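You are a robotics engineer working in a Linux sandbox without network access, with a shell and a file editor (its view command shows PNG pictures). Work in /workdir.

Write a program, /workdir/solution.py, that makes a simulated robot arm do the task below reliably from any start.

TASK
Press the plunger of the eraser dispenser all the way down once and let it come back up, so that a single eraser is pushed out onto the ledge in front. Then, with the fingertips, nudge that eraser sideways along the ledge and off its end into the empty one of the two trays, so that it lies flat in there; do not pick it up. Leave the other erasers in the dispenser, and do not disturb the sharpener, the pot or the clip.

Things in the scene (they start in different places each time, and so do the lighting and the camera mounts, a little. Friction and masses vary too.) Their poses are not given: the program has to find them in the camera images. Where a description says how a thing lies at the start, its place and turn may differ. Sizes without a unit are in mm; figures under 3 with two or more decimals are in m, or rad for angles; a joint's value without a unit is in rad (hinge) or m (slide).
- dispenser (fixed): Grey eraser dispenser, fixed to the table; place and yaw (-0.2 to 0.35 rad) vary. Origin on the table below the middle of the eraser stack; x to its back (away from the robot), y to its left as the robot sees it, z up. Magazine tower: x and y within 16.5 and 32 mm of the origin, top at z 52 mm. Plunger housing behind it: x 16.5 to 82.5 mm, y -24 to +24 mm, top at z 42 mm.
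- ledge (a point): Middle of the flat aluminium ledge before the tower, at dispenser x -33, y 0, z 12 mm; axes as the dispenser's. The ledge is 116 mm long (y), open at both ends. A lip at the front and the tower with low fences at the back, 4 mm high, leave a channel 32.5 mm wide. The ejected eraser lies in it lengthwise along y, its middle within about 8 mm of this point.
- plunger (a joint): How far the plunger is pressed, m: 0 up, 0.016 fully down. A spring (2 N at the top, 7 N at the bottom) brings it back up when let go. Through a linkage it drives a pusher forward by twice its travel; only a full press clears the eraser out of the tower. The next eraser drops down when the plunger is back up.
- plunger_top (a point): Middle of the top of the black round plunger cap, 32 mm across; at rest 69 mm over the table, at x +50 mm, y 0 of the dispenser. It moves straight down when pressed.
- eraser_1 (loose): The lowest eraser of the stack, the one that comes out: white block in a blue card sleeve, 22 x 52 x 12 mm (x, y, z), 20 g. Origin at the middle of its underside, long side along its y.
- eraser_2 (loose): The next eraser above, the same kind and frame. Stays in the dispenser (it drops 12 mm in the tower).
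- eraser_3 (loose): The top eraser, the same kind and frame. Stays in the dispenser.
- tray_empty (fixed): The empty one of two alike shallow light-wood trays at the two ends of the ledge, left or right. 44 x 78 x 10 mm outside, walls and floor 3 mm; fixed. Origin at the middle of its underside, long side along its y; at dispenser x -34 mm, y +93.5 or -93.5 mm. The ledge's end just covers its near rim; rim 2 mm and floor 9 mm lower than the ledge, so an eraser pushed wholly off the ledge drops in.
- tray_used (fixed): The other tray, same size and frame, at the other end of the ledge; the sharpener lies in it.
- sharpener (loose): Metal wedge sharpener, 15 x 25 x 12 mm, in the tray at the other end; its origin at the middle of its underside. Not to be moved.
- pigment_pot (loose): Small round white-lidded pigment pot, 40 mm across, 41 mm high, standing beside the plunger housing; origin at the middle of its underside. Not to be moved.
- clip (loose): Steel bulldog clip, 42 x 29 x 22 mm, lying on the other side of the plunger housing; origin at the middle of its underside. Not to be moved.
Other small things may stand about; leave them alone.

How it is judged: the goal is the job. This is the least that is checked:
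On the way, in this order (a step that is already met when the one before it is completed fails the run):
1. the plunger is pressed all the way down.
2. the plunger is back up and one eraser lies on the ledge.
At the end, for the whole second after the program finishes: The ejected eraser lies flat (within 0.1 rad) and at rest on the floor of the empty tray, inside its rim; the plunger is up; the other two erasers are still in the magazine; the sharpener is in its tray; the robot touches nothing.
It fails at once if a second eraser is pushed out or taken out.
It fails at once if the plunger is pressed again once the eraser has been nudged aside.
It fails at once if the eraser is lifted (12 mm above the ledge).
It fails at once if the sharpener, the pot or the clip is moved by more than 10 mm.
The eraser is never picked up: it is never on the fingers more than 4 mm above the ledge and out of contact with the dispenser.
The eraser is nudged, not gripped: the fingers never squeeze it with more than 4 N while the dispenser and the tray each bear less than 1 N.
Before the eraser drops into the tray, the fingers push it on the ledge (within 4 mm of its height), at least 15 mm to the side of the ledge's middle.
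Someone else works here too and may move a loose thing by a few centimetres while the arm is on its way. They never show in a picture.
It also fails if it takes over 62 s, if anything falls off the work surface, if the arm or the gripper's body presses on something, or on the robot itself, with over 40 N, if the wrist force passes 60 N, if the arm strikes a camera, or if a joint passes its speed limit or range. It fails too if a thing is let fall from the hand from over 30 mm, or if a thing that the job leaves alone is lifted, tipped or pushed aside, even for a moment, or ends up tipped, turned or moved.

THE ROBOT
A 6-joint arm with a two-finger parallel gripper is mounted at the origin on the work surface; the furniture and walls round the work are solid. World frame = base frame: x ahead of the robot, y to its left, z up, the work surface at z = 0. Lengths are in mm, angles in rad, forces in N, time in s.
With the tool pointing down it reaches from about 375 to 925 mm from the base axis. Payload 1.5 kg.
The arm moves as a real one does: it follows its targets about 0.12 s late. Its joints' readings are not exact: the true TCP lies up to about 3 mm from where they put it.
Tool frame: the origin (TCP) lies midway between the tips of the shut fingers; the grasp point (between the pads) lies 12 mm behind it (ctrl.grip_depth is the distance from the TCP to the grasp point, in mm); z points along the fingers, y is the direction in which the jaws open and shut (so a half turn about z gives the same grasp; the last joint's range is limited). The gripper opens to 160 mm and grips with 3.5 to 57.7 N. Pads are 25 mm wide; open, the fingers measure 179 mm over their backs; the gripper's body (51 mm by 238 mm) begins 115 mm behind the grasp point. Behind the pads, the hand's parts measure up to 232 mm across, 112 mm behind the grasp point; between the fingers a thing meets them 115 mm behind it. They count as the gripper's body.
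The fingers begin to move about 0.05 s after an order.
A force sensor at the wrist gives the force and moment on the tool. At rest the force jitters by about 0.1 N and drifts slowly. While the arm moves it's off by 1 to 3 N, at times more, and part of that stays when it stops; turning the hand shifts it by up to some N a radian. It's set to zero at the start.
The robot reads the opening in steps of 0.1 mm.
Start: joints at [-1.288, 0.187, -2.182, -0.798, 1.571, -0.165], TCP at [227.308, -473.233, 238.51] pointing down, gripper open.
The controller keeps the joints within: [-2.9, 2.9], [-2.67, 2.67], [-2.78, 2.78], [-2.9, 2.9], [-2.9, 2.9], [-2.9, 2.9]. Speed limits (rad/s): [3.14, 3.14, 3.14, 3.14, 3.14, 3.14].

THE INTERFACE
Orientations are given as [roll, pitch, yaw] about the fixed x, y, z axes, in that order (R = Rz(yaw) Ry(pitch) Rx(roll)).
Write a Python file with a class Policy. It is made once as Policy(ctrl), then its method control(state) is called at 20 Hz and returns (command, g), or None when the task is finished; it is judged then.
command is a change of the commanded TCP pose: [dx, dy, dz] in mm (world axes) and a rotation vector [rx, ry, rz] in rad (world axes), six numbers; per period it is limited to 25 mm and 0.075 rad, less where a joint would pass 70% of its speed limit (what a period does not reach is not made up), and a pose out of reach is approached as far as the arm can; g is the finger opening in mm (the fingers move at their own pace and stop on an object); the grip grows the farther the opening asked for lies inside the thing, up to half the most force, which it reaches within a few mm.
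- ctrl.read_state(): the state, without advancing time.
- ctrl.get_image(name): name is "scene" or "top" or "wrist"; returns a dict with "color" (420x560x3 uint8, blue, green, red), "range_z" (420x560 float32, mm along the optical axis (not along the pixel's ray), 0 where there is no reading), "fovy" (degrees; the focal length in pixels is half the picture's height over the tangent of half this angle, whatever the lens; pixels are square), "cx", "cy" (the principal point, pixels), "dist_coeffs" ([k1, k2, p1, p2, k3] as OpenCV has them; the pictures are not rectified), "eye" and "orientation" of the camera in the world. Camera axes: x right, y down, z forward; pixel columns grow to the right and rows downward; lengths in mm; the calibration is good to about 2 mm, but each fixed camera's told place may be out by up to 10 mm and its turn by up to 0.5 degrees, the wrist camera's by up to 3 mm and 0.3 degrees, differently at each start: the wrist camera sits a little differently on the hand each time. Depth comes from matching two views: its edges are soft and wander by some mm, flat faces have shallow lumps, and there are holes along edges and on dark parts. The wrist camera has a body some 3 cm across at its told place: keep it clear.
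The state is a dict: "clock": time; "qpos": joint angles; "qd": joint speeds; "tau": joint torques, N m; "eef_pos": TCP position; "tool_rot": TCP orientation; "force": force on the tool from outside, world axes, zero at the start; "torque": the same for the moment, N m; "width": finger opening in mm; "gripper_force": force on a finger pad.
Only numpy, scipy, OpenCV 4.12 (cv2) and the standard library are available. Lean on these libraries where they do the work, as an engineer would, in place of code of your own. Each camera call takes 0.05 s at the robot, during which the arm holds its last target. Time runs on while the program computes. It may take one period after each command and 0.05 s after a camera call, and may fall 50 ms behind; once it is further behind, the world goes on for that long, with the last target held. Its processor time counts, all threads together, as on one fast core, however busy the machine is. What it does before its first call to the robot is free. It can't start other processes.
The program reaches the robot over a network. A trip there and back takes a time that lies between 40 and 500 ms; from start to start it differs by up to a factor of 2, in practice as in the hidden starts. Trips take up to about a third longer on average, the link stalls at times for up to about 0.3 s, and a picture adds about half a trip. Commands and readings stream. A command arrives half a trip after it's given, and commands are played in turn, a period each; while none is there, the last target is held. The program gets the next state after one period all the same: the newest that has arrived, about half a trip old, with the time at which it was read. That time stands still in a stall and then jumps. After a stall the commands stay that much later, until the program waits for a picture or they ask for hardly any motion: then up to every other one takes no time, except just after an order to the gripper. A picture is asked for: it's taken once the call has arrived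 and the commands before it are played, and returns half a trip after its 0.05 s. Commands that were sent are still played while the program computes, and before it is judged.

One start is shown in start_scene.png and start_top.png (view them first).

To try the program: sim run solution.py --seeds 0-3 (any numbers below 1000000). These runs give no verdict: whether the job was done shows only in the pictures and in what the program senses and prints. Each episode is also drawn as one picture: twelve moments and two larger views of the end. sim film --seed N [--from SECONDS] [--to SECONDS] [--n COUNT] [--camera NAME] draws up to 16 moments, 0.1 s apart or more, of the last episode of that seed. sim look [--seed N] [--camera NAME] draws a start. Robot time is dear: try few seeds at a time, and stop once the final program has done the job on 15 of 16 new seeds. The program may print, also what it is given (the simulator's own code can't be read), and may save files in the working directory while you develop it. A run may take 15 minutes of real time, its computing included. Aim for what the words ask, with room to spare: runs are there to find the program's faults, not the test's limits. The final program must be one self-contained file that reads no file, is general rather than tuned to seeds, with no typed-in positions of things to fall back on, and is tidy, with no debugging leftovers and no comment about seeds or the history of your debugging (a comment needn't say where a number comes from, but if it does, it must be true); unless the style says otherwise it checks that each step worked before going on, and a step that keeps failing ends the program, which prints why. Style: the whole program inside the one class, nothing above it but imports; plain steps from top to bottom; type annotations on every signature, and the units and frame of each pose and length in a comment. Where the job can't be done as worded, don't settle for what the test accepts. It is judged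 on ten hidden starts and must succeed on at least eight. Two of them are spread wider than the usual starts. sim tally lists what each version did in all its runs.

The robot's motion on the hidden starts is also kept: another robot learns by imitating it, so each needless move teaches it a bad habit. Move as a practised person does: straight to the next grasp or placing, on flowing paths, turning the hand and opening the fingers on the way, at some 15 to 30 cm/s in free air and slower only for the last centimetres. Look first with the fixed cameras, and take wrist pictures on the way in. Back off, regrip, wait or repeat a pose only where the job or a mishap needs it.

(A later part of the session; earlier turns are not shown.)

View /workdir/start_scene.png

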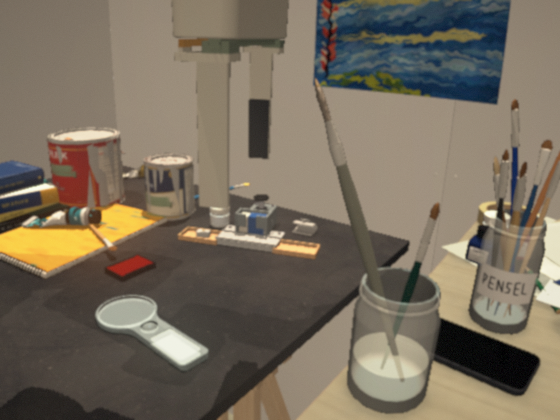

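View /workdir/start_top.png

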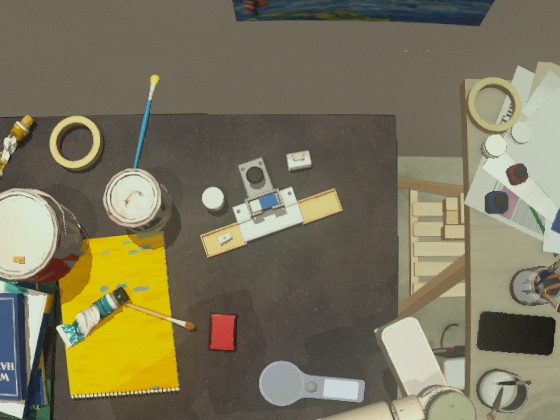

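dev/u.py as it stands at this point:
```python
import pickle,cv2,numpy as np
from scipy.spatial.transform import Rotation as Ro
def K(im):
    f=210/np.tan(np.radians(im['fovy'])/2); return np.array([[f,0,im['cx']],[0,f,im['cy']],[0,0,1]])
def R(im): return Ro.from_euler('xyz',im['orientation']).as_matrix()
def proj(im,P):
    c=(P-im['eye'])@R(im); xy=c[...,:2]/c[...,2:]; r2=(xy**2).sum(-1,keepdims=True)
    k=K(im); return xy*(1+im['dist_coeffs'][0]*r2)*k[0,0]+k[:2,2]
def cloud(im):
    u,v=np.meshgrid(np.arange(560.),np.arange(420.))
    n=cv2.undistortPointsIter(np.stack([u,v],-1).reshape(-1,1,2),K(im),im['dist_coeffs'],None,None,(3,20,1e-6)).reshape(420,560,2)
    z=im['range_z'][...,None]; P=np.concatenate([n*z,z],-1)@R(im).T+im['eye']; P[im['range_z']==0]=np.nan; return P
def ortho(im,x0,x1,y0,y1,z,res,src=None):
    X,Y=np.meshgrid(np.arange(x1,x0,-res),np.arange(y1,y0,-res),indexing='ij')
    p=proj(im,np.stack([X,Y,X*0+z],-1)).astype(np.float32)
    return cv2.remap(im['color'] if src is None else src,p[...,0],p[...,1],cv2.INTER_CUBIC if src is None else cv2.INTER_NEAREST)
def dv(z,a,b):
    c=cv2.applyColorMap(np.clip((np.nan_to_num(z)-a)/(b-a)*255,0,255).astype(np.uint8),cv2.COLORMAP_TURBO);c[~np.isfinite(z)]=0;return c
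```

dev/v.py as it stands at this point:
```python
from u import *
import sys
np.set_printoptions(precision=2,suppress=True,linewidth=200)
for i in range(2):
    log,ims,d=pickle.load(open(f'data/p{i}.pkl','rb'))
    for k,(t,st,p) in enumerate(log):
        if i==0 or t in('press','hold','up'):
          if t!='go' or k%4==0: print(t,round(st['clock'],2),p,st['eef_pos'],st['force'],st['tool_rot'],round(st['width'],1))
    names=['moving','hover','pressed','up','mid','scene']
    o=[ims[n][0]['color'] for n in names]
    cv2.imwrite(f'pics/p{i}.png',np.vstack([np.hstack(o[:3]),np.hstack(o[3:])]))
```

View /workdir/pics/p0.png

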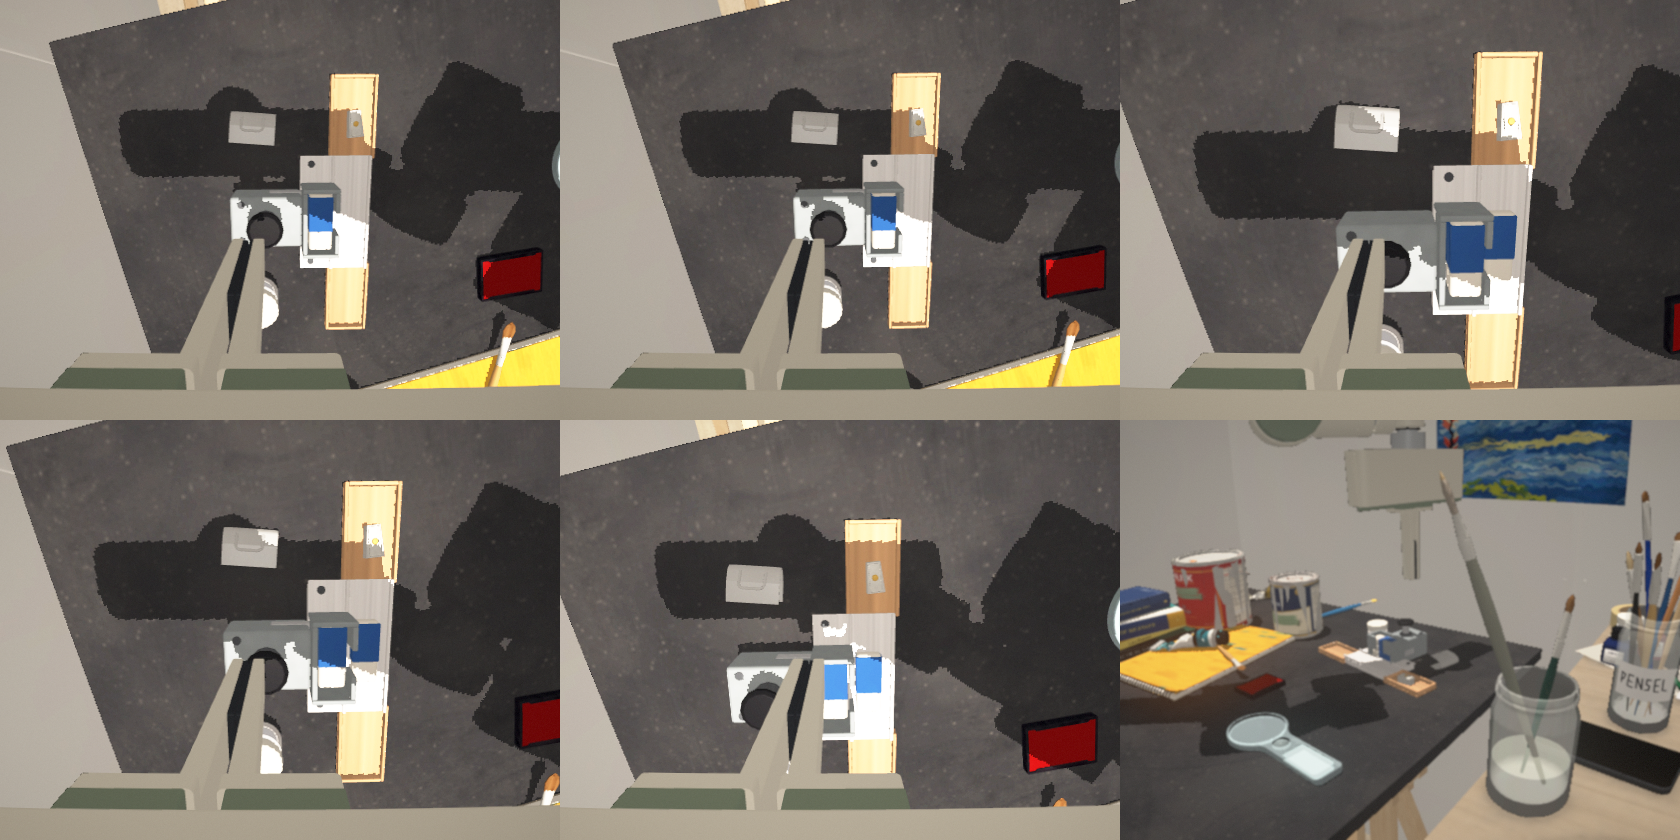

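```bash
cd /workdir; cat > dev/v.py <<'E'
from u import *
np.set_printoptions(precision=2,suppress=True,linewidth=200)
rows=[]
for i in range(2):
    log,ims,d=pickle.load(open(f'data/p{i}.pkl','rb'))
    r=[]
    for n in ['hover','mid']:
        im,st,p=ims[n]; P=cloud(im)
        r+= [cv2.resize(im['color'][40:390,180:420],None,fx=2,fy=2,interpolation=cv2.INTER_CUBIC), cv2.resize(dv(P[...,2],-10,80)[40:390,180:420],None,fx=2,fy=2,interpolation=cv2.INTER_NEAREST)]
    rows.append(np.hstack(r))
    for n in ['moving','hover','low','pressed','up','mid']:
        im,st,p=ims[n]; P=cloud(im)
        z=P[...,2]; m=np.abs(z)<9
        A=np.c_[P[m][:,:2]-st['eef_pos'][:2],np.ones(m.sum())]; c=np.linalg.lstsq(A,z[m],rcond=None)[0]
        for _ in range(3):
            k=np.abs(A@c-z[m])<1.5; c=np.linalg.lstsq(A[k],z[m][k],rcond=None)[0]
        Rt=Ro.from_euler('xyz',st['tool_rot']).as_matrix()
        print(i,n,'plane',c*[1000,1000,1],np.std((A@c-z[m])[k]).round(2),'cam in tool',(im['eye']-st['eef_pos'])@Rt)
    im,st,p=ims['hover'];P=cloud(im);Rt=Ro.from_euler('xyz',st['tool_rot']).as_matrix();T=((P-st['eef_pos'])@Rt).reshape(-1,3)
    T=T[(np.abs(T[:,0])<30)&(np.abs(T[:,1])<30)&(T[:,2]<20)]
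    for z in range(-110,10,5):
        k=T[(T[:,2]>=z)&(T[:,2]<z+5)]
        if len(k)>3: print(z,len(k),'x',np.percentile(k[:,0],[5,50,95]),'y',np.percentile(k[:,1],[1,50,99]))
cv2.imwrite('pics/w.png',np.vstack(rows))
E
python3 dev/v.py
```

View /workdir/pics/w.png

```text
0 moving plane [4.26 3.07 1.57] 0.68 cam in tool [  81.51   22.64 -198.65]
0 hover plane [4.21 3.07 1.55] 0.68 cam in tool [  80.24   21.18 -198.86]
0 low plane [4.17 2.99 1.4 ] 0.65 cam in tool [  80.23   21.2  -198.89]
0 pressed plane [4.19 3.06 1.33] 0.64 cam in tool [  80.24   21.19 -198.93]
0 up plane [4.15 3.   1.4 ] 0.65 cam in tool [  80.06   21.43 -196.6 ]
0 mid plane [4.38 2.91 1.48] 0.65 cam in tool [  77.66   17.02 -198.98]
-110 605 x [-1.01 11.06 12.2 ] y [-21.    -1.19  21.56]
-105 662 x [-1.53 11.01 11.95] y [-16.19  -1.19  13.08]
-100 577 x [ 0.81 11.22 12.09] y [-10.73  -1.15  13.02]
-95 496 x [-0.23 11.29 12.12] y [-11.93  -1.1   13.01]
-90 429 x [-2.75 11.05 11.98] y [-12.99  -1.14  13.23]
-85 429 x [-7.55 10.85 11.81] y [-11.97  -0.9   20.77]
-80 401 x [-6.8  10.43 12.19] y [-12.1   -1.16  15.58]
-75 524 x [-7.12  8.87 11.76] y [-10.55  -0.84  13.03]
-70 485 x [-3.19  9.88 11.59] y [-11.76   1.19  12.86]
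-65 249 x [ 2.04 11.04 11.81] y [-9.98  2.05 12.93]
-60 265 x [-14.85  11.02  11.89] y [-17.15   1.68  12.57]
-55 231 x [-5.41 10.96 12.  ] y [-10.64   4.12  12.66]
-50 188 x [-5.51 10.8  11.98] y [-20.66   3.48  12.61]
-45 191 x [ 2.09 10.95 11.72] y [-9.87  1.45 12.2 ]
-40 164 x [ 7.19 11.15 12.  ] y [-8.67  1.71 12.18]
-35 133 x [ 4.05 11.2  11.97] y [-9.05  3.09 11.86]
-30 128 x [ 0.79 11.12 11.85] y [-9.15  1.85 11.46]
-25 129 x [-1.67 11.02 11.84] y [-9.02  3.68 11.88]
-20 98 x [ 3.14 11.13 11.75] y [-7.89  3.77 11.38]
-15 96 x [ 3.94 11.04 12.32] y [-14.79   3.42  10.86]
-10 42 x [-9.27 10.35 12.45] y [-11.96   4.52  11.05]
-5 26 x [-21.57   8.95  10.88] y [-9.18  4.64 11.15]
0 24 x [-21.98   6.3    8.27] y [-14.79  -0.08  10.91]
5 13 x [-22.89   2.     6.13] y [-13.5    2.9   10.06]
1 moving plane [0.5  4.01 0.95] 0.68 cam in tool [  80.63   23.54 -199.14]
1 hover plane [0.5  4.09 0.94] 0.67 cam in tool [  80.24   21.21 -198.92]
1 low plane [0.44 3.98 0.8 ] 0.65 cam in tool [  80.24   21.19 -198.9 ]
1 pressed plane [0.47 3.85 0.73] 0.63 cam in tool [  80.24   21.2  -198.93]
1 up plane [0.45 4.04 0.81] 0.65 cam in tool [  79.92   21.35 -196.46]
1 mid plane [0.61 3.9  0.81] 0.65 cam in tool [  77.65   16.89 -199.  ]
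-110 543 x [ 0.5  11.52 12.81] y [-14.34  -4.34  24.32]
-105 661 x [ 4.36 11.61 12.65] y [-12.96  -4.04  11.74]
-100 539 x [ 3.79 11.71 12.6 ] y [-15.05  -4.05  11.06]
-95 504 x [ 1.59 11.65 12.51] y [-14.76  -4.1   11.94]
-90 475 x [-1.12 11.34 12.35] y [-17.36  -3.97  10.73]
-85 468 x [-4.52 11.18 12.12] y [-14.06  -3.93  22.08]
-80 436 x [-4.95 11.01 12.06] y [-15.59  -3.94  10.23]
-75 476 x [-4.76 10.24 12.04] y [-17.31  -3.61  10.32]
-70 472 x [-1.37 10.69 11.99] y [-13.83  -1.99  10.28]
-65 267 x [ 0.97 11.22 11.98] y [-22.36   1.49  10.25]
-60 249 x [ 1.97 11.26 12.18] y [-17.35   1.    10.22]
-55 191 x [-8.64 11.14 12.3 ] y [-13.66   1.6    9.76]
-50 199 x [-0.19 10.95 12.13] y [-16.58  -0.07   9.72]
-45 172 x [ 3.41 11.06 11.81] y [-14.13  -0.92   9.1 ]
-40 148 x [ 0.03 11.24 12.03] y [-13.05  -0.41   9.18]
-35 165 x [ 0.4  11.3  12.12] y [-10.7    1.47   9.09]
-30 160 x [-11.7   11.45  12.32] y [-22.7    0.74   8.89]
-25 124 x [ 4.37 11.68 12.67] y [-15.01  -0.87   8.52]
-20 89 x [ 1.87 11.48 12.67] y [-13.82  -0.9    8.33]
-15 99 x [-6.35 11.1  12.  ] y [-17.24  -1.36   8.57]
-10 49 x [-3.3  10.45 11.72] y [-16.27  -1.05   8.03]
-5 26 x [ 3.37  9.62 10.84] y [-13.75  -4.97   7.45]
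0 24 x [-9.01  7.33  9.22] y [-20.33  -0.66   7.27]
5 15 x [-11.64   6.17   7.5 ] y [-18.65  -6.58   6.87]
```

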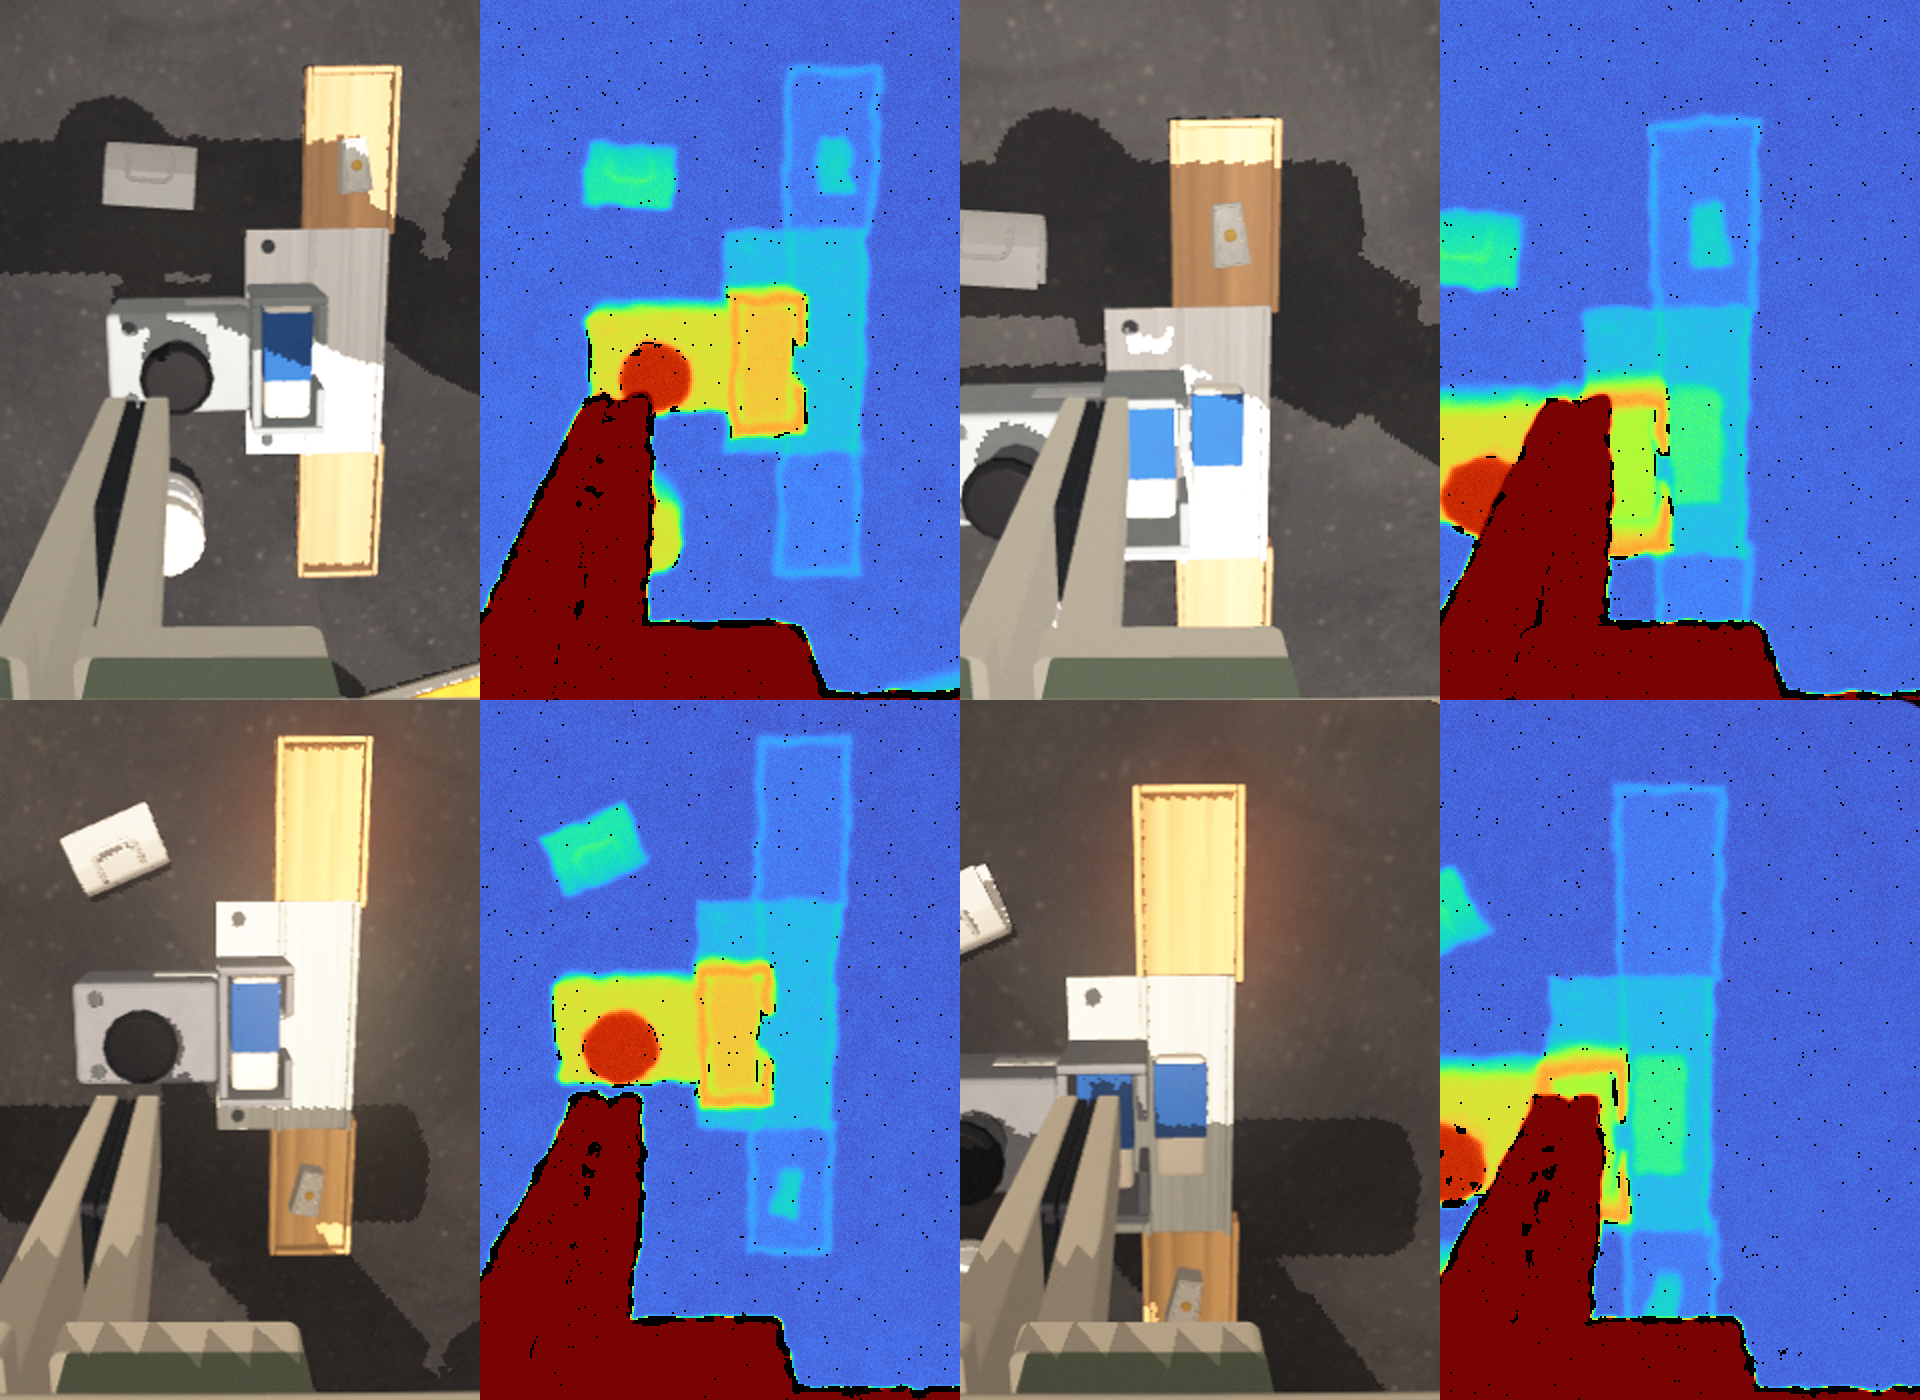

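```bash
cd /workdir; cat > solution.py <<'E'
from collections import deque
from collections.abc import Generator, Iterator
from typing import Any

import cv2
import numpy as np
from scipy.ndimage import gaussian_filter, map_coordinates
from scipy.optimize import least_squares
from scipy.spatial.transform import Rotation


class Policy:
    """Presses one eraser out of the dispenser and nudges it into the empty tray.

    Lengths are in mm, angles in rad, forces in N, speeds in mm/s. A pose is [x, y, z, yaw] in the
    world frame. The dispenser frame has its origin on the table below the stack, x to the back,
    y to the left and z up. The hand points down throughout with its fingers shut, and their
    narrow way lies across the ledge's channel.
    """

    PERIOD = 0.05  # s
    START = (227.308, -473.233, 238.51, -1.123)  # the controller's first target, TCP pose, world
    CAMERA_SIDE = 21.2  # told place of the wrist camera along tool y, mm
    CAMERA_BACK = 199.0  # told distance of the wrist camera behind the TCP along tool z, mm
    FINGER_HALF = 12.5  # half the fingers' width along tool x, which lies along the ledge, mm

    # Dispenser frame, mm.
    CAP_X, CAP_Z, STROKE = 50.0, 69.0, 16.0
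    LEDGE_X, LEDGE_Z, LEDGE_END = -33.0, 12.0, 58.0
    TRAY_X, TRAY_Y, TRAY_FLOOR = -34.0, 93.5, 3.0
    ERASER_LENGTH, ERASER_HEIGHT = 52.0, 12.0
    VIEW_X, VIEW_Y, VIEW_Z = -6.0, 42.0, 82.0  # TCP place that leaves ledge and tray in view

    TRAVEL, NEAR, PUSH, PRESS = 270.0, 150.0, 80.0, 32.0  # speeds, mm/s
    MAP_CELL = 4.0  # cell of the table map made from the top picture, mm
    TRIES = 3

    def __init__(self, ctrl: Any) -> None:
        self.ctrl = ctrl
        self.templates = {yaw: self.draw_template(yaw) for yaw in np.arange(-0.52, 0.69, 0.04)}
        self.reliefs = [gaussian_filter(self.draw_relief(), blur) for blur in (7.0, 1.3)]
        self.dispenser = np.zeros(4)  # pose of the dispenser frame, world
        self.camera_shift = np.zeros(3)  # correction to the wrist camera's told place, world, mm
        self.state: dict[str, Any] = {}

        # The steps yield goals, which a moving average turns into smooth targets (TCP poses, world).
        self.goal = np.array(self.START)
        self.target = np.array(self.START)
        self.weights = np.hanning(9)[1:-1]
        self.recent = deque([self.goal] * len(self.weights), maxlen=len(self.weights))
        self.plan = self.steps()

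    def control(self, state: dict[str, Any]) -> tuple[np.ndarray, float] | None:
        self.state = state
        try:
            self.goal = next(self.plan)
        except StopIteration:
            return None
        except RuntimeError as reason:
            print(f"Stopped: {reason}.")
            return None
        self.recent.append(self.goal)
        step = np.average(self.recent, axis=0, weights=self.weights) - self.target
        self.target = self.target + step
        return np.r_[step[:3], 0.0, 0.0, step[3]], 0.0

    # ---------------------------------------------------------------- the job

    def steps(self) -> Iterator[np.ndarray]:
        # 1. Find the dispenser from above and head for its plunger.
        self.find_dispenser()
        yield from self.move(self.CAP_X - 10, 0, self.CAP_Z + 50, self.TRAVEL)
        yield from self.settle()

        # 2. Measure it from close by and see which tray is empty (side: +1 left, -1 right).
        side = self.measure_dispenser()

        # 3. Press the plunger, let it rise, and look at the ledge on the way there.
        for _ in range(self.TRIES):
            bottomed = yield from self.press()
            yield from self.move(self.CAP_X, 0, self.VIEW_Z, self.PUSH)
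            yield from self.move(self.VIEW_X, -side * self.VIEW_Y, self.VIEW_Z, self.NEAR)
            yield from self.settle()
            points = self.scan()
            if not self.plunger_is_up(points):
                raise RuntimeError("the plunger did not come back up")
            if self.erasers_in_tower(points) < 3:
                break
        else:
            raise RuntimeError("no eraser came out" if bottomed else "the plunger does not go down")

        # 4. Nudge the eraser off the ledge's end, lift the hand, and see how it lies.
        for attempt in range(self.TRIES):
            eraser = self.find_eraser(points, side)
            yield from self.nudge(eraser, side, beyond=9.0 + 3.0 * attempt)
            points = self.scan()
            if self.lies_in_tray(self.find_eraser(points, side), side):
                print(f"Done: the eraser lies flat in the {'left' if side > 0 else 'right'} tray.")
                return
        raise RuntimeError("the eraser does not come to lie flat in the tray")

    def press(self) -> Generator[np.ndarray, None, bool]:
        """Presses the plunger to its stop, which also gives the dispenser's height as the arm
        reads it. Returns whether the stop was felt."""
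        yield from self.move(self.CAP_X, 0, self.CAP_Z + 16, self.NEAR)
        yield from self.move(self.CAP_X, 0, self.CAP_Z + 6, self.PUSH)

        # Heights are world z, mm. The readings come late, so the goal is never set more than
        # `lead` below a height known to be free; that bounds the force on the stop.
        lead = 2.3
        seen_top = self.dispenser[2] + self.CAP_Z
        free = seen_top - self.STROKE + 3.0
        idle = deque([self.state["force"][2]], maxlen=5)
        last_clear, touched = seen_top, False
        for _ in range(round(6.0 / self.PERIOD)):
            height = self.state["eef_pos"][2]
            load = self.state["force"][2] - np.median(idle)
            if not touched and load > 1.3 and height < seen_top + 5:
                touched, free = True, last_clear - self.STROKE
            elif not touched:
                idle.append(self.state["force"][2])
                last_clear = max(height, seen_top - 3)
            if load > 13.0 and height < seen_top - self.STROKE + 5:
                self.dispenser[2] = height + self.STROKE - self.CAP_Z
                return True
            if load > 30.0 or height < seen_top - self.STROKE - 7:
                break
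            lowest = min(free, height) - lead
            drop = np.clip(self.goal[2] - lowest, 0.0, self.PRESS * self.PERIOD)
            yield self.goal - [0, 0, drop, 0]
        return False

    def nudge(self, eraser: np.ndarray, side: int, beyond: float) -> Iterator[np.ndarray]:
        """Comes down behind the eraser (points, dispenser frame, mm), pushes its near end `beyond`
        mm past the ledge's end and lifts the hand clear."""
        # Dispenser frame, mm. The fingers stay clear of both the tower and the lip.
        x = np.clip(np.median(eraser[:, 0]), self.LEDGE_X - 1.5, self.LEDGE_X + 0.5)
        behind = np.percentile(side * eraser[:, 1], 1) - self.FINGER_HALF - 7
        end = self.LEDGE_END + beyond - self.FINGER_HALF
        low = self.LEDGE_Z + 3.5
        path = [
            (behind, self.VIEW_Z - 16, self.NEAR),
            (behind, low + 20, self.NEAR),
            (behind, low + 3, self.PUSH),
            (min(behind + 20, end), low, self.PUSH),
            (end, low, self.PUSH),
        ]
        idle = self.state["force"]
        for along, z, speed in path:
            if not (yield from self.move(x, side * along, z, speed, idle)):
                self.goal = np.r_[self.state["eef_pos"], self.goal[3]]
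                break
        else:
            yield from self.settle()
        yield from self.move(x, self.to_dispenser(self.goal[:3])[1], self.VIEW_Z - 20, self.NEAR)
        yield from self.move(self.VIEW_X, side * self.VIEW_Y, self.VIEW_Z + 10, self.NEAR)
        yield from self.settle()

    # ---------------------------------------------------------------- moving

    def move(
        self, x: float, y: float, z: float, speed: float, idle: np.ndarray | None = None
    ) -> Generator[np.ndarray, None, bool]:
        """Leads the TCP straight to x, y, z (dispenser frame, mm) without stopping there. Given the
        `idle` force (world, N), it gives up and returns False when something is in the way."""
        place = Rotation.from_euler("z", self.dispenser[3]).apply([x, y, z]) + self.dispenser[:3]
        periods = max(1, round(np.linalg.norm(place - self.goal[:3]) / (speed * self.PERIOD)))
        for goal in np.linspace(self.goal, np.r_[place, self.dispenser[3] - np.pi / 2], periods + 1)[1:]:
            if idle is not None and np.linalg.norm(self.state["force"] - idle) > 9.0:
                return False
            yield goal
        return True

    def settle(self) -> Iterator[np.ndarray]:
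        """Lets the smoothed target arrive at the goal."""
        yield from [self.goal] * (len(self.weights) - 1)

    def to_dispenser(self, points: np.ndarray, pose: np.ndarray | None = None) -> np.ndarray:
        """Turns world points (mm) into the dispenser frame, or into the frame at `pose` (world)."""
        pose = self.dispenser if pose is None else pose
        return (points - pose[:3]) @ Rotation.from_euler("z", pose[3]).as_matrix()

    # ---------------------------------------------------------------- seeing

    def find_dispenser(self) -> None:
        """Matches the dispenser's colours to the top picture, mapped onto the table."""
        # World x and y of the map's cells, mm: the reach ahead of the robot.
        xs, ys = np.arange(250, 925, self.MAP_CELL), np.arange(-700, 250, self.MAP_CELL)
        cells = np.stack(np.meshgrid(xs, ys, [self.LEDGE_Z], indexing="ij"), axis=-1).reshape(-1, 3)
        for _ in range(self.TRIES):
            picture = self.ctrl.get_image("top")
            matrix, rotation = self.camera(picture)
            pixels, _ = cv2.projectPoints(
                (cells - picture["eye"]) @ rotation, np.zeros(3), np.zeros(3), matrix, picture["dist_coeffs"]
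            )
            pixels = pixels.reshape(len(xs), len(ys), 2).astype(np.float32)
            table = cv2.remap(cv2.blur(picture["color"], (3, 3)), pixels, None, cv2.INTER_LINEAR)
            matches = []
            for yaw, template in self.templates.items():
                _, score, _, (col, row) = cv2.minMaxLoc(cv2.matchTemplate(table, template, cv2.TM_CCOEFF_NORMED))
                matches.append((score, xs[row + template.shape[0] // 2], ys[col + template.shape[1] // 2], yaw))
            score, x, y, yaw = max(matches)
            if score > 0.6:
                self.dispenser = np.array([x, y, 0.0, yaw])
                return
        raise RuntimeError("the top camera does not show the dispenser")

    def measure_dispenser(self) -> int:
        """Fits the dispenser's relief to a wrist picture. Returns the empty tray's side."""
        for _ in range(self.TRIES):
            picture = self.ctrl.get_image("wrist")
            points = self.cloud(picture)
            self.camera_shift = self.finger_error(points, picture)
            points, table_z = self.level(points + self.camera_shift)
            pose, misfit = self.fit_relief(points)
            local = self.to_dispenser(points, pose)
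            left, right = (
                np.sum(self.within(local, self.TRAY_X, y, 15, 32)[:, 2] > self.TRAY_FLOOR + 5)
                for y in (self.TRAY_Y, -self.TRAY_Y)
            )
            if misfit < 1.6 and max(left, right) > 3 * min(left, right) + 10:
                self.dispenser = pose + [0, 0, table_z, 0]
                return 1 if left < right else -1
        raise RuntimeError("the wrist camera does not show the dispenser with one empty tray")

    def fit_relief(self, points: np.ndarray) -> tuple[np.ndarray, float]:
        """Returns the pose (world) that lays the relief onto the levelled points (world, mm), and
        the mean height error there, mm."""

        def errors(guess: np.ndarray, sample: np.ndarray, relief: np.ndarray) -> np.ndarray:
            cells = self.to_dispenser(sample, np.insert(guess, 2, 0.0))[:, :2] + np.array(relief.shape) // 2
            return map_coordinates(relief, cells.T, order=1) - np.minimum(sample[:, 2], self.LEDGE_Z)

        guess = self.dispenser[[0, 1, 3]]  # x, y, yaw
        for relief, margin, stride in zip(self.reliefs, (30, 8), (7, 1)):
            local = self.to_dispenser(points, np.insert(guess, 2, 0.0))
            near = (np.abs(local[:, 0] + 20) < 36 + margin) & (np.abs(local[:, 1]) < 133 + margin)
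            sample = points[near & (points[:, 2] < self.LEDGE_Z + 6)][::stride]
            if len(sample) < 100:
                return self.dispenser, np.inf
            fit = least_squares(errors, guess, x_scale=[10, 10, 0.1], ftol=1e-4, args=(sample, relief))
            guess = fit.x
        return np.insert(guess, 2, 0.0), float(np.mean(np.abs(fit.fun)))

    def finger_error(self, points: np.ndarray, picture: dict[str, Any]) -> np.ndarray:
        """Returns the shift (world, mm) that centres the fingers among the points (world, mm) on
        the TCP along tool y. That is across the channel, where there is least room."""
        tool_y = self.camera(picture)[1][:, 0]
        offsets = points - picture["eye"]
        across = offsets @ tool_y + self.CAMERA_SIDE
        ahead = offsets @ np.cross([0, 0, 1], tool_y)
        above_tips = offsets[:, 2] + self.CAMERA_BACK
        fingers = (np.abs(above_tips - 35) < 20) & (np.abs(across) < 18) & (np.abs(ahead) < 100)
        if fingers.sum() < 30:
            return np.zeros(3)
        facing = fingers & (np.abs(ahead - np.median(ahead[fingers])) < 1.5)
        return -np.mean(np.percentile(across[facing], [5, 95])) * tool_y

    def scan(self) -> np.ndarray:
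        """Returns the points of a new wrist picture in the dispenser frame, mm."""
        points, _ = self.level(self.cloud(self.ctrl.get_image("wrist")) + self.camera_shift)
        return self.to_dispenser(points, self.dispenser * [1, 1, 0, 1])

    def plunger_is_up(self, points: np.ndarray) -> bool:
        """Checks the cap's height among the points (dispenser frame, mm)."""
        heights = self.within(points, self.CAP_X, 0, 11, 11)[:, 2]
        return np.sum(np.abs(heights - self.CAP_Z) < 3) > 10

    def erasers_in_tower(self, points: np.ndarray) -> int:
        """Counts the erasers by the stack's height among the points (dispenser frame, mm)."""
        heights = self.within(points, -3, 0, 8, 22)[:, 2]
        if len(heights) < 10:
            raise RuntimeError("the stack of erasers cannot be seen")
        return round((np.percentile(heights, 25) - self.LEDGE_Z) / self.ERASER_HEIGHT)

    def find_eraser(self, points: np.ndarray, side: int) -> np.ndarray:
        """Picks out the points (dispenser frame, mm) that stand proud of the ledge or of the
        floor of the empty tray."""
        lane = self.within(points, self.LEDGE_X - 1, side * 25, 14, 101)
        ground = np.where(side * lane[:, 1] > self.LEDGE_END + 3, self.TRAY_FLOOR, self.LEDGE_Z)
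        eraser = lane[(lane[:, 2] > ground + 7.5) & (lane[:, 2] < self.LEDGE_Z + 2 * self.ERASER_HEIGHT)]
        if len(eraser) >= 60:
            eraser = eraser[np.abs(eraser[:, 1] - np.median(eraser[:, 1])) < self.ERASER_LENGTH / 2 + 5]
        if len(eraser) < 60:
            raise RuntimeError("the eraser is neither on the ledge nor in the tray")
        return eraser

    def lies_in_tray(self, eraser: np.ndarray, side: int) -> bool:
        """Checks that the eraser's top (points, dispenser frame, mm) is level and as high as it is
        on the tray's floor."""
        x, y, _ = np.median(eraser, axis=0)
        top = self.within(eraser, x, y, 7, 20)
        (slope_x, slope_y, height), *_ = np.linalg.lstsq(
            np.c_[top[:, :2] - [x, y], np.ones(len(top))], top[:, 2], rcond=None
        )
        level = np.hypot(slope_x, slope_y) < 0.1 and abs(height - self.TRAY_FLOOR - self.ERASER_HEIGHT) < 2.5
        return bool(level and side * y > self.LEDGE_END + self.ERASER_LENGTH / 2 - 3)

    def level(self, points: np.ndarray) -> tuple[np.ndarray, float]:
        """Returns the points (world, mm) near the dispenser with z counted from the table's
        plane, and that plane's world z at the dispenser, mm."""
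        points = points[np.linalg.norm(points[:, :2] - self.dispenser[:2], axis=1) < 190]
        basis = np.c_[points[:, :2] - self.dispenser[:2], np.ones(len(points))]
        low = np.abs(points[:, 2]) < 12
        if low.sum() < 500:
            raise RuntimeError("the wrist camera does not show the table")
        plane = np.array([0.0, 0.0, np.median(points[low, 2])])
        for band in (2.5, 1.5):
            table = np.abs(points[:, 2] - basis @ plane) < band
            plane = np.linalg.lstsq(basis[table], points[table, 2], rcond=None)[0]
        return np.c_[points[:, :2], points[:, 2] - basis @ plane], plane[2]

    def cloud(self, picture: dict[str, Any]) -> np.ndarray:
        """Returns the points (world, mm) of every other pixel and row that has a depth."""
        matrix, rotation = self.camera(picture)
        rows, cols = 2 * np.array(np.nonzero(picture["range_z"][::2, ::2]))
        rays = cv2.undistortPoints(np.c_[cols, rows].astype(float)[:, None], matrix, picture["dist_coeffs"])[:, 0]
        return (np.c_[rays, np.ones(len(rays))] * picture["range_z"][rows, cols, None]) @ rotation.T + picture["eye"]

    @staticmethod
    def camera(picture: dict[str, Any]) -> tuple[np.ndarray, np.ndarray]:
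        """Returns the camera matrix (pixels) and the rotation from camera to world."""
        focal = picture["color"].shape[0] / 2 / np.tan(np.radians(picture["fovy"]) / 2)
        matrix = np.array([[focal, 0, picture["cx"]], [0, focal, picture["cy"]], [0, 0, 1]])
        return matrix, Rotation.from_euler("xyz", picture["orientation"]).as_matrix()

    @staticmethod
    def within(points: np.ndarray, x: float, y: float, half_x: float, half_y: float) -> np.ndarray:
        """Returns the points over a rectangle about x, y (all in the dispenser frame, mm)."""
        return points[(np.abs(points[:, 0] - x) < half_x) & (np.abs(points[:, 1] - y) < half_y)]

    # ---------------------------------------------------------------- the dispenser's looks

    def draw_template(self, yaw: float) -> np.ndarray:
        """Draws the dispenser from above, turned by `yaw`, in the cells of the table map (BGR)."""
        rows, cols = np.mgrid[-102:102, -150:150] + 0.5  # world x and y about its origin, mm
        x, y = rows * np.cos(yaw) + cols * np.sin(yaw), cols * np.cos(yaw) - rows * np.sin(yaw)
        colours = np.full((*x.shape, 3), 65, np.uint8)  # table
        colours[(np.abs(x - self.TRAY_X) < 22) & (np.abs(y) < self.TRAY_Y + 39)] = (115, 180, 225)
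        colours[(x > -52) & (x < 16.5) & (np.abs(y) < self.LEDGE_END)] = 215  # ledge and base
        colours[(x > 16.5) & (x < 82.5) & (np.abs(y) < 24)] = 140  # housing
        colours[(np.abs(x) < 16.5) & (np.abs(y) < 32)] = 140  # tower
        colours[np.hypot(x - self.CAP_X, y) < 16] = 35  # cap
        return cv2.resize(colours, None, fx=1 / self.MAP_CELL, fy=1 / self.MAP_CELL, interpolation=cv2.INTER_AREA)

    def draw_relief(self) -> np.ndarray:
        """Draws the heights (mm) of trays and dispenser, cut off at the ledge's, in cells of 1 mm."""
        x, y = np.mgrid[-120:121, -180:181]  # dispenser frame, mm
        across, along = np.abs(x - self.TRAY_X), np.abs(np.abs(y) - self.TRAY_Y)
        heights = np.zeros(x.shape)
        heights[(across < 22.5) & (along < 39.5)] = 10.0  # rims
        heights[(across < 19.5) & (along < 36.5)] = self.TRAY_FLOOR
        heights[(x > -52) & (x < 16.5) & (np.abs(y) <= self.LEDGE_END)] = self.LEDGE_Z  # ledge and base
        heights[(x > 16.5) & (x < 82.5) & (np.abs(y) <= 24)] = self.LEDGE_Z  # housing
        return heights
E
cat > dev/off.py <<'E'
import sys,time; sys.path.insert(0,'.')
from u import *
from solution import Policy
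np.set_printoptions(precision=3,suppress=True,linewidth=200)
class C:
    def get_image(s,n): return s.im
c=C();p=Policy(c)
for i in range(4):
    c.im=pickle.load(open(f'data/s{i}.pkl','rb'))['top'];t=time.process_time();p.find_dispenser();print(p.dispenser,time.process_time()-t)
out=[]
for i in range(2):
    log,ims,d=pickle.load(open(f'data/p{i}.pkl','rb'))
    c.im=ims['top'][0];p.find_dispenser();d0=p.dispenser.copy()
    for n in ['moving','hover','low']:
      for e in ([0,0,0,0],[18,-15,0,.06],[-18,15,0,-.08]):
        p.dispenser=d0+e;c.im=ims[n][0];t=time.process_time();s=p.measure_dispenser();t=time.process_time()-t
        print(i,n,d0,p.dispenser,s,p.camera_shift,round(t,3),p.fit_relief(p.level(p.cloud(c.im)+p.camera_shift)[0])[1])
    for n in ['hover','pressed','up','mid']:
        c.im=ims[n][0];P=p.scan();print(n,p.plunger_is_up(P),p.erasers_in_tower(P))
        if n!='hover':
            e=p.find_eraser(P,s);print(len(e),np.percentile(e,[1,50,99],axis=0).T.ravel())
    W=cloud(ims['hover'][0]).reshape(-1,3);W=W[np.isfinite(W[:,0])]+p.camera_shift;L=p.to_dispenser(p.level(W)[0],p.dispenser*[1,1,0,1])
    k=L[abs(L[:,2]-69)<2];print('cap',np.percentile(k[:,:2],[1,99],axis=0).mean(0))
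    H=np.full((241*3,361*3),np.nan);L=L[(abs(L[:,0])<119)&(abs(L[:,1])<179)]
    for a in range(3):
      for b in range(3): H[((L[:,0]+120)*3).astype(int)+a,((L[:,1]+180)*3).astype(int)+b]=L[:,2]
    v=dv(H,-3,20);r=cv2.resize(p.draw_relief(),None,fx=3,fy=3,interpolation=cv2.INTER_NEAREST);v[cv2.Canny((r*20).astype(np.uint8),20,40)>0]=255;out.append(v)
cv2.imwrite('pics/w.png',np.vstack(out))
E
OMP_NUM_THREADS=1 OPENBLAS_NUM_THREADS=1 python3 dev/off.py
```

View /workdir/pics/w.png

```text
[ 594.   -284.      0.     -0.16] 0.14834350900000004
[ 534.   -224.      0.      0.12] 0.16154819999999992
[ 510.  -272.     0.    -0.2] 0.14860280399999992
[ 542.   -276.      0.      0.32] 0.13954879599999992
0 moving [ 510.  -272.     0.    -0.2] [ 504.603 -270.376    1.424   -0.184] 1 [ 1.956 -0.384 -0.012] 0.038 1.0405375459719275
0 moving [ 510.  -272.     0.    -0.2] [ 504.606 -270.375    1.448   -0.184] 1 [ 1.956 -0.384 -0.012] 0.041 1.0404131553023748
0 moving [ 510.  -272.     0.    -0.2] [ 504.608 -270.381    1.391   -0.184] 1 [ 1.956 -0.384 -0.012] 0.033 1.0426015307488654
0 hover [ 510.  -272.     0.    -0.2] [ 504.844 -270.2      1.391   -0.184] 1 [ 2.04  -0.415 -0.008] 0.033 1.0300820110613271
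0 hover [ 510.  -272.     0.    -0.2] [ 504.843 -270.22     1.421   -0.184] 1 [ 2.04  -0.415 -0.008] 0.039 1.028333715834745
0 hover [ 510.  -272.     0.    -0.2] [ 504.838 -270.215    1.371   -0.184] 1 [ 2.04  -0.415 -0.008] 0.045 1.028336263913739
0 low [ 510.  -272.     0.    -0.2] [ 504.306 -270.437    1.241   -0.184] 1 [ 2.039 -0.414 -0.006] 0.041 0.9943914003136024
0 low [ 510.  -272.     0.    -0.2] [ 504.306 -270.429    1.277   -0.184] 1 [ 2.039 -0.414 -0.006] 0.045 0.9943916963382909
0 low [ 510.  -272.     0.    -0.2] [ 504.306 -270.435    1.21    -0.184] 1 [ 2.039 -0.414 -0.006] 0.041 0.994391696347324
hover True 3
pressed True 3
403 [-40.244 -30.6   -20.309 -26.4    -1.162  23.791  19.762  23.751  34.051]
up True 2
321 [-40.488 -30.128 -20.195 -26.444  -1.411  24.417  19.997  23.742  27.901]
mid True 2
328 [-39.037 -28.768 -20.372 -26.083  -2.9    23.932  20.065  23.79   25.447]
cap [50.966 -1.36 ]
1 moving [ 542.   -276.      0.      0.32] [ 548.733 -283.869    0.906    0.327] -1 [-0.847 -0.282  0.003] 0.042 0.9171138122806148
1 moving [ 542.   -276.      0.      0.32] [ 548.734 -283.87     0.858    0.327] -1 [-0.847 -0.282  0.003] 0.043 0.9171138122986299
1 moving [ 542.   -276.      0.      0.32] [ 548.731 -283.867    0.956    0.327] -1 [-0.847 -0.282  0.003] 0.043 0.9171138123317222
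1 hover [ 542.   -276.      0.      0.32] [ 548.835 -283.867    0.881    0.326] -1 [-0.653 -0.216  0.002] 0.048 0.8960488963037484
1 hover [ 542.   -276.      0.      0.32] [ 548.837 -283.869    0.832    0.326] -1 [-0.653 -0.216  0.002] 0.047 0.8960454253694446
1 hover [ 542.   -276.      0.      0.32] [ 548.843 -283.889    0.935    0.325] -1 [-0.653 -0.216  0.002] 0.042 0.8979484143134012
1 low [ 542.   -276.      0.      0.32] [ 548.469 -283.943    0.76     0.328] -1 [-0.967 -0.32   0.003] 0.045 0.9349324608905006
1 low [ 542.   -276.      0.      0.32] [ 548.473 -283.942    0.705    0.328] -1 [-0.967 -0.32   0.003] 0.051 0.9347997708311159
1 low [ 542.   -276.      0.      0.32] [ 548.469 -283.943    0.817    0.328] -1 [-0.967 -0.32   0.003] 0.046 0.9348001835091346
hover True 22
pressed True 3
448 [-39.289 -30.021 -20.542 -26.452  -2.146  24.855  20.082  23.815  26.513]
up True 2
355 [-41.007 -29.89  -20.131 -26.374  -2.866  25.007  19.92   23.654  26.919]
mid True 2
337 [-39.5   -29.509 -21.001 -26.555  -3.559  23.77   19.843  23.543  25.175]
cap [50.061 -0.582]
```

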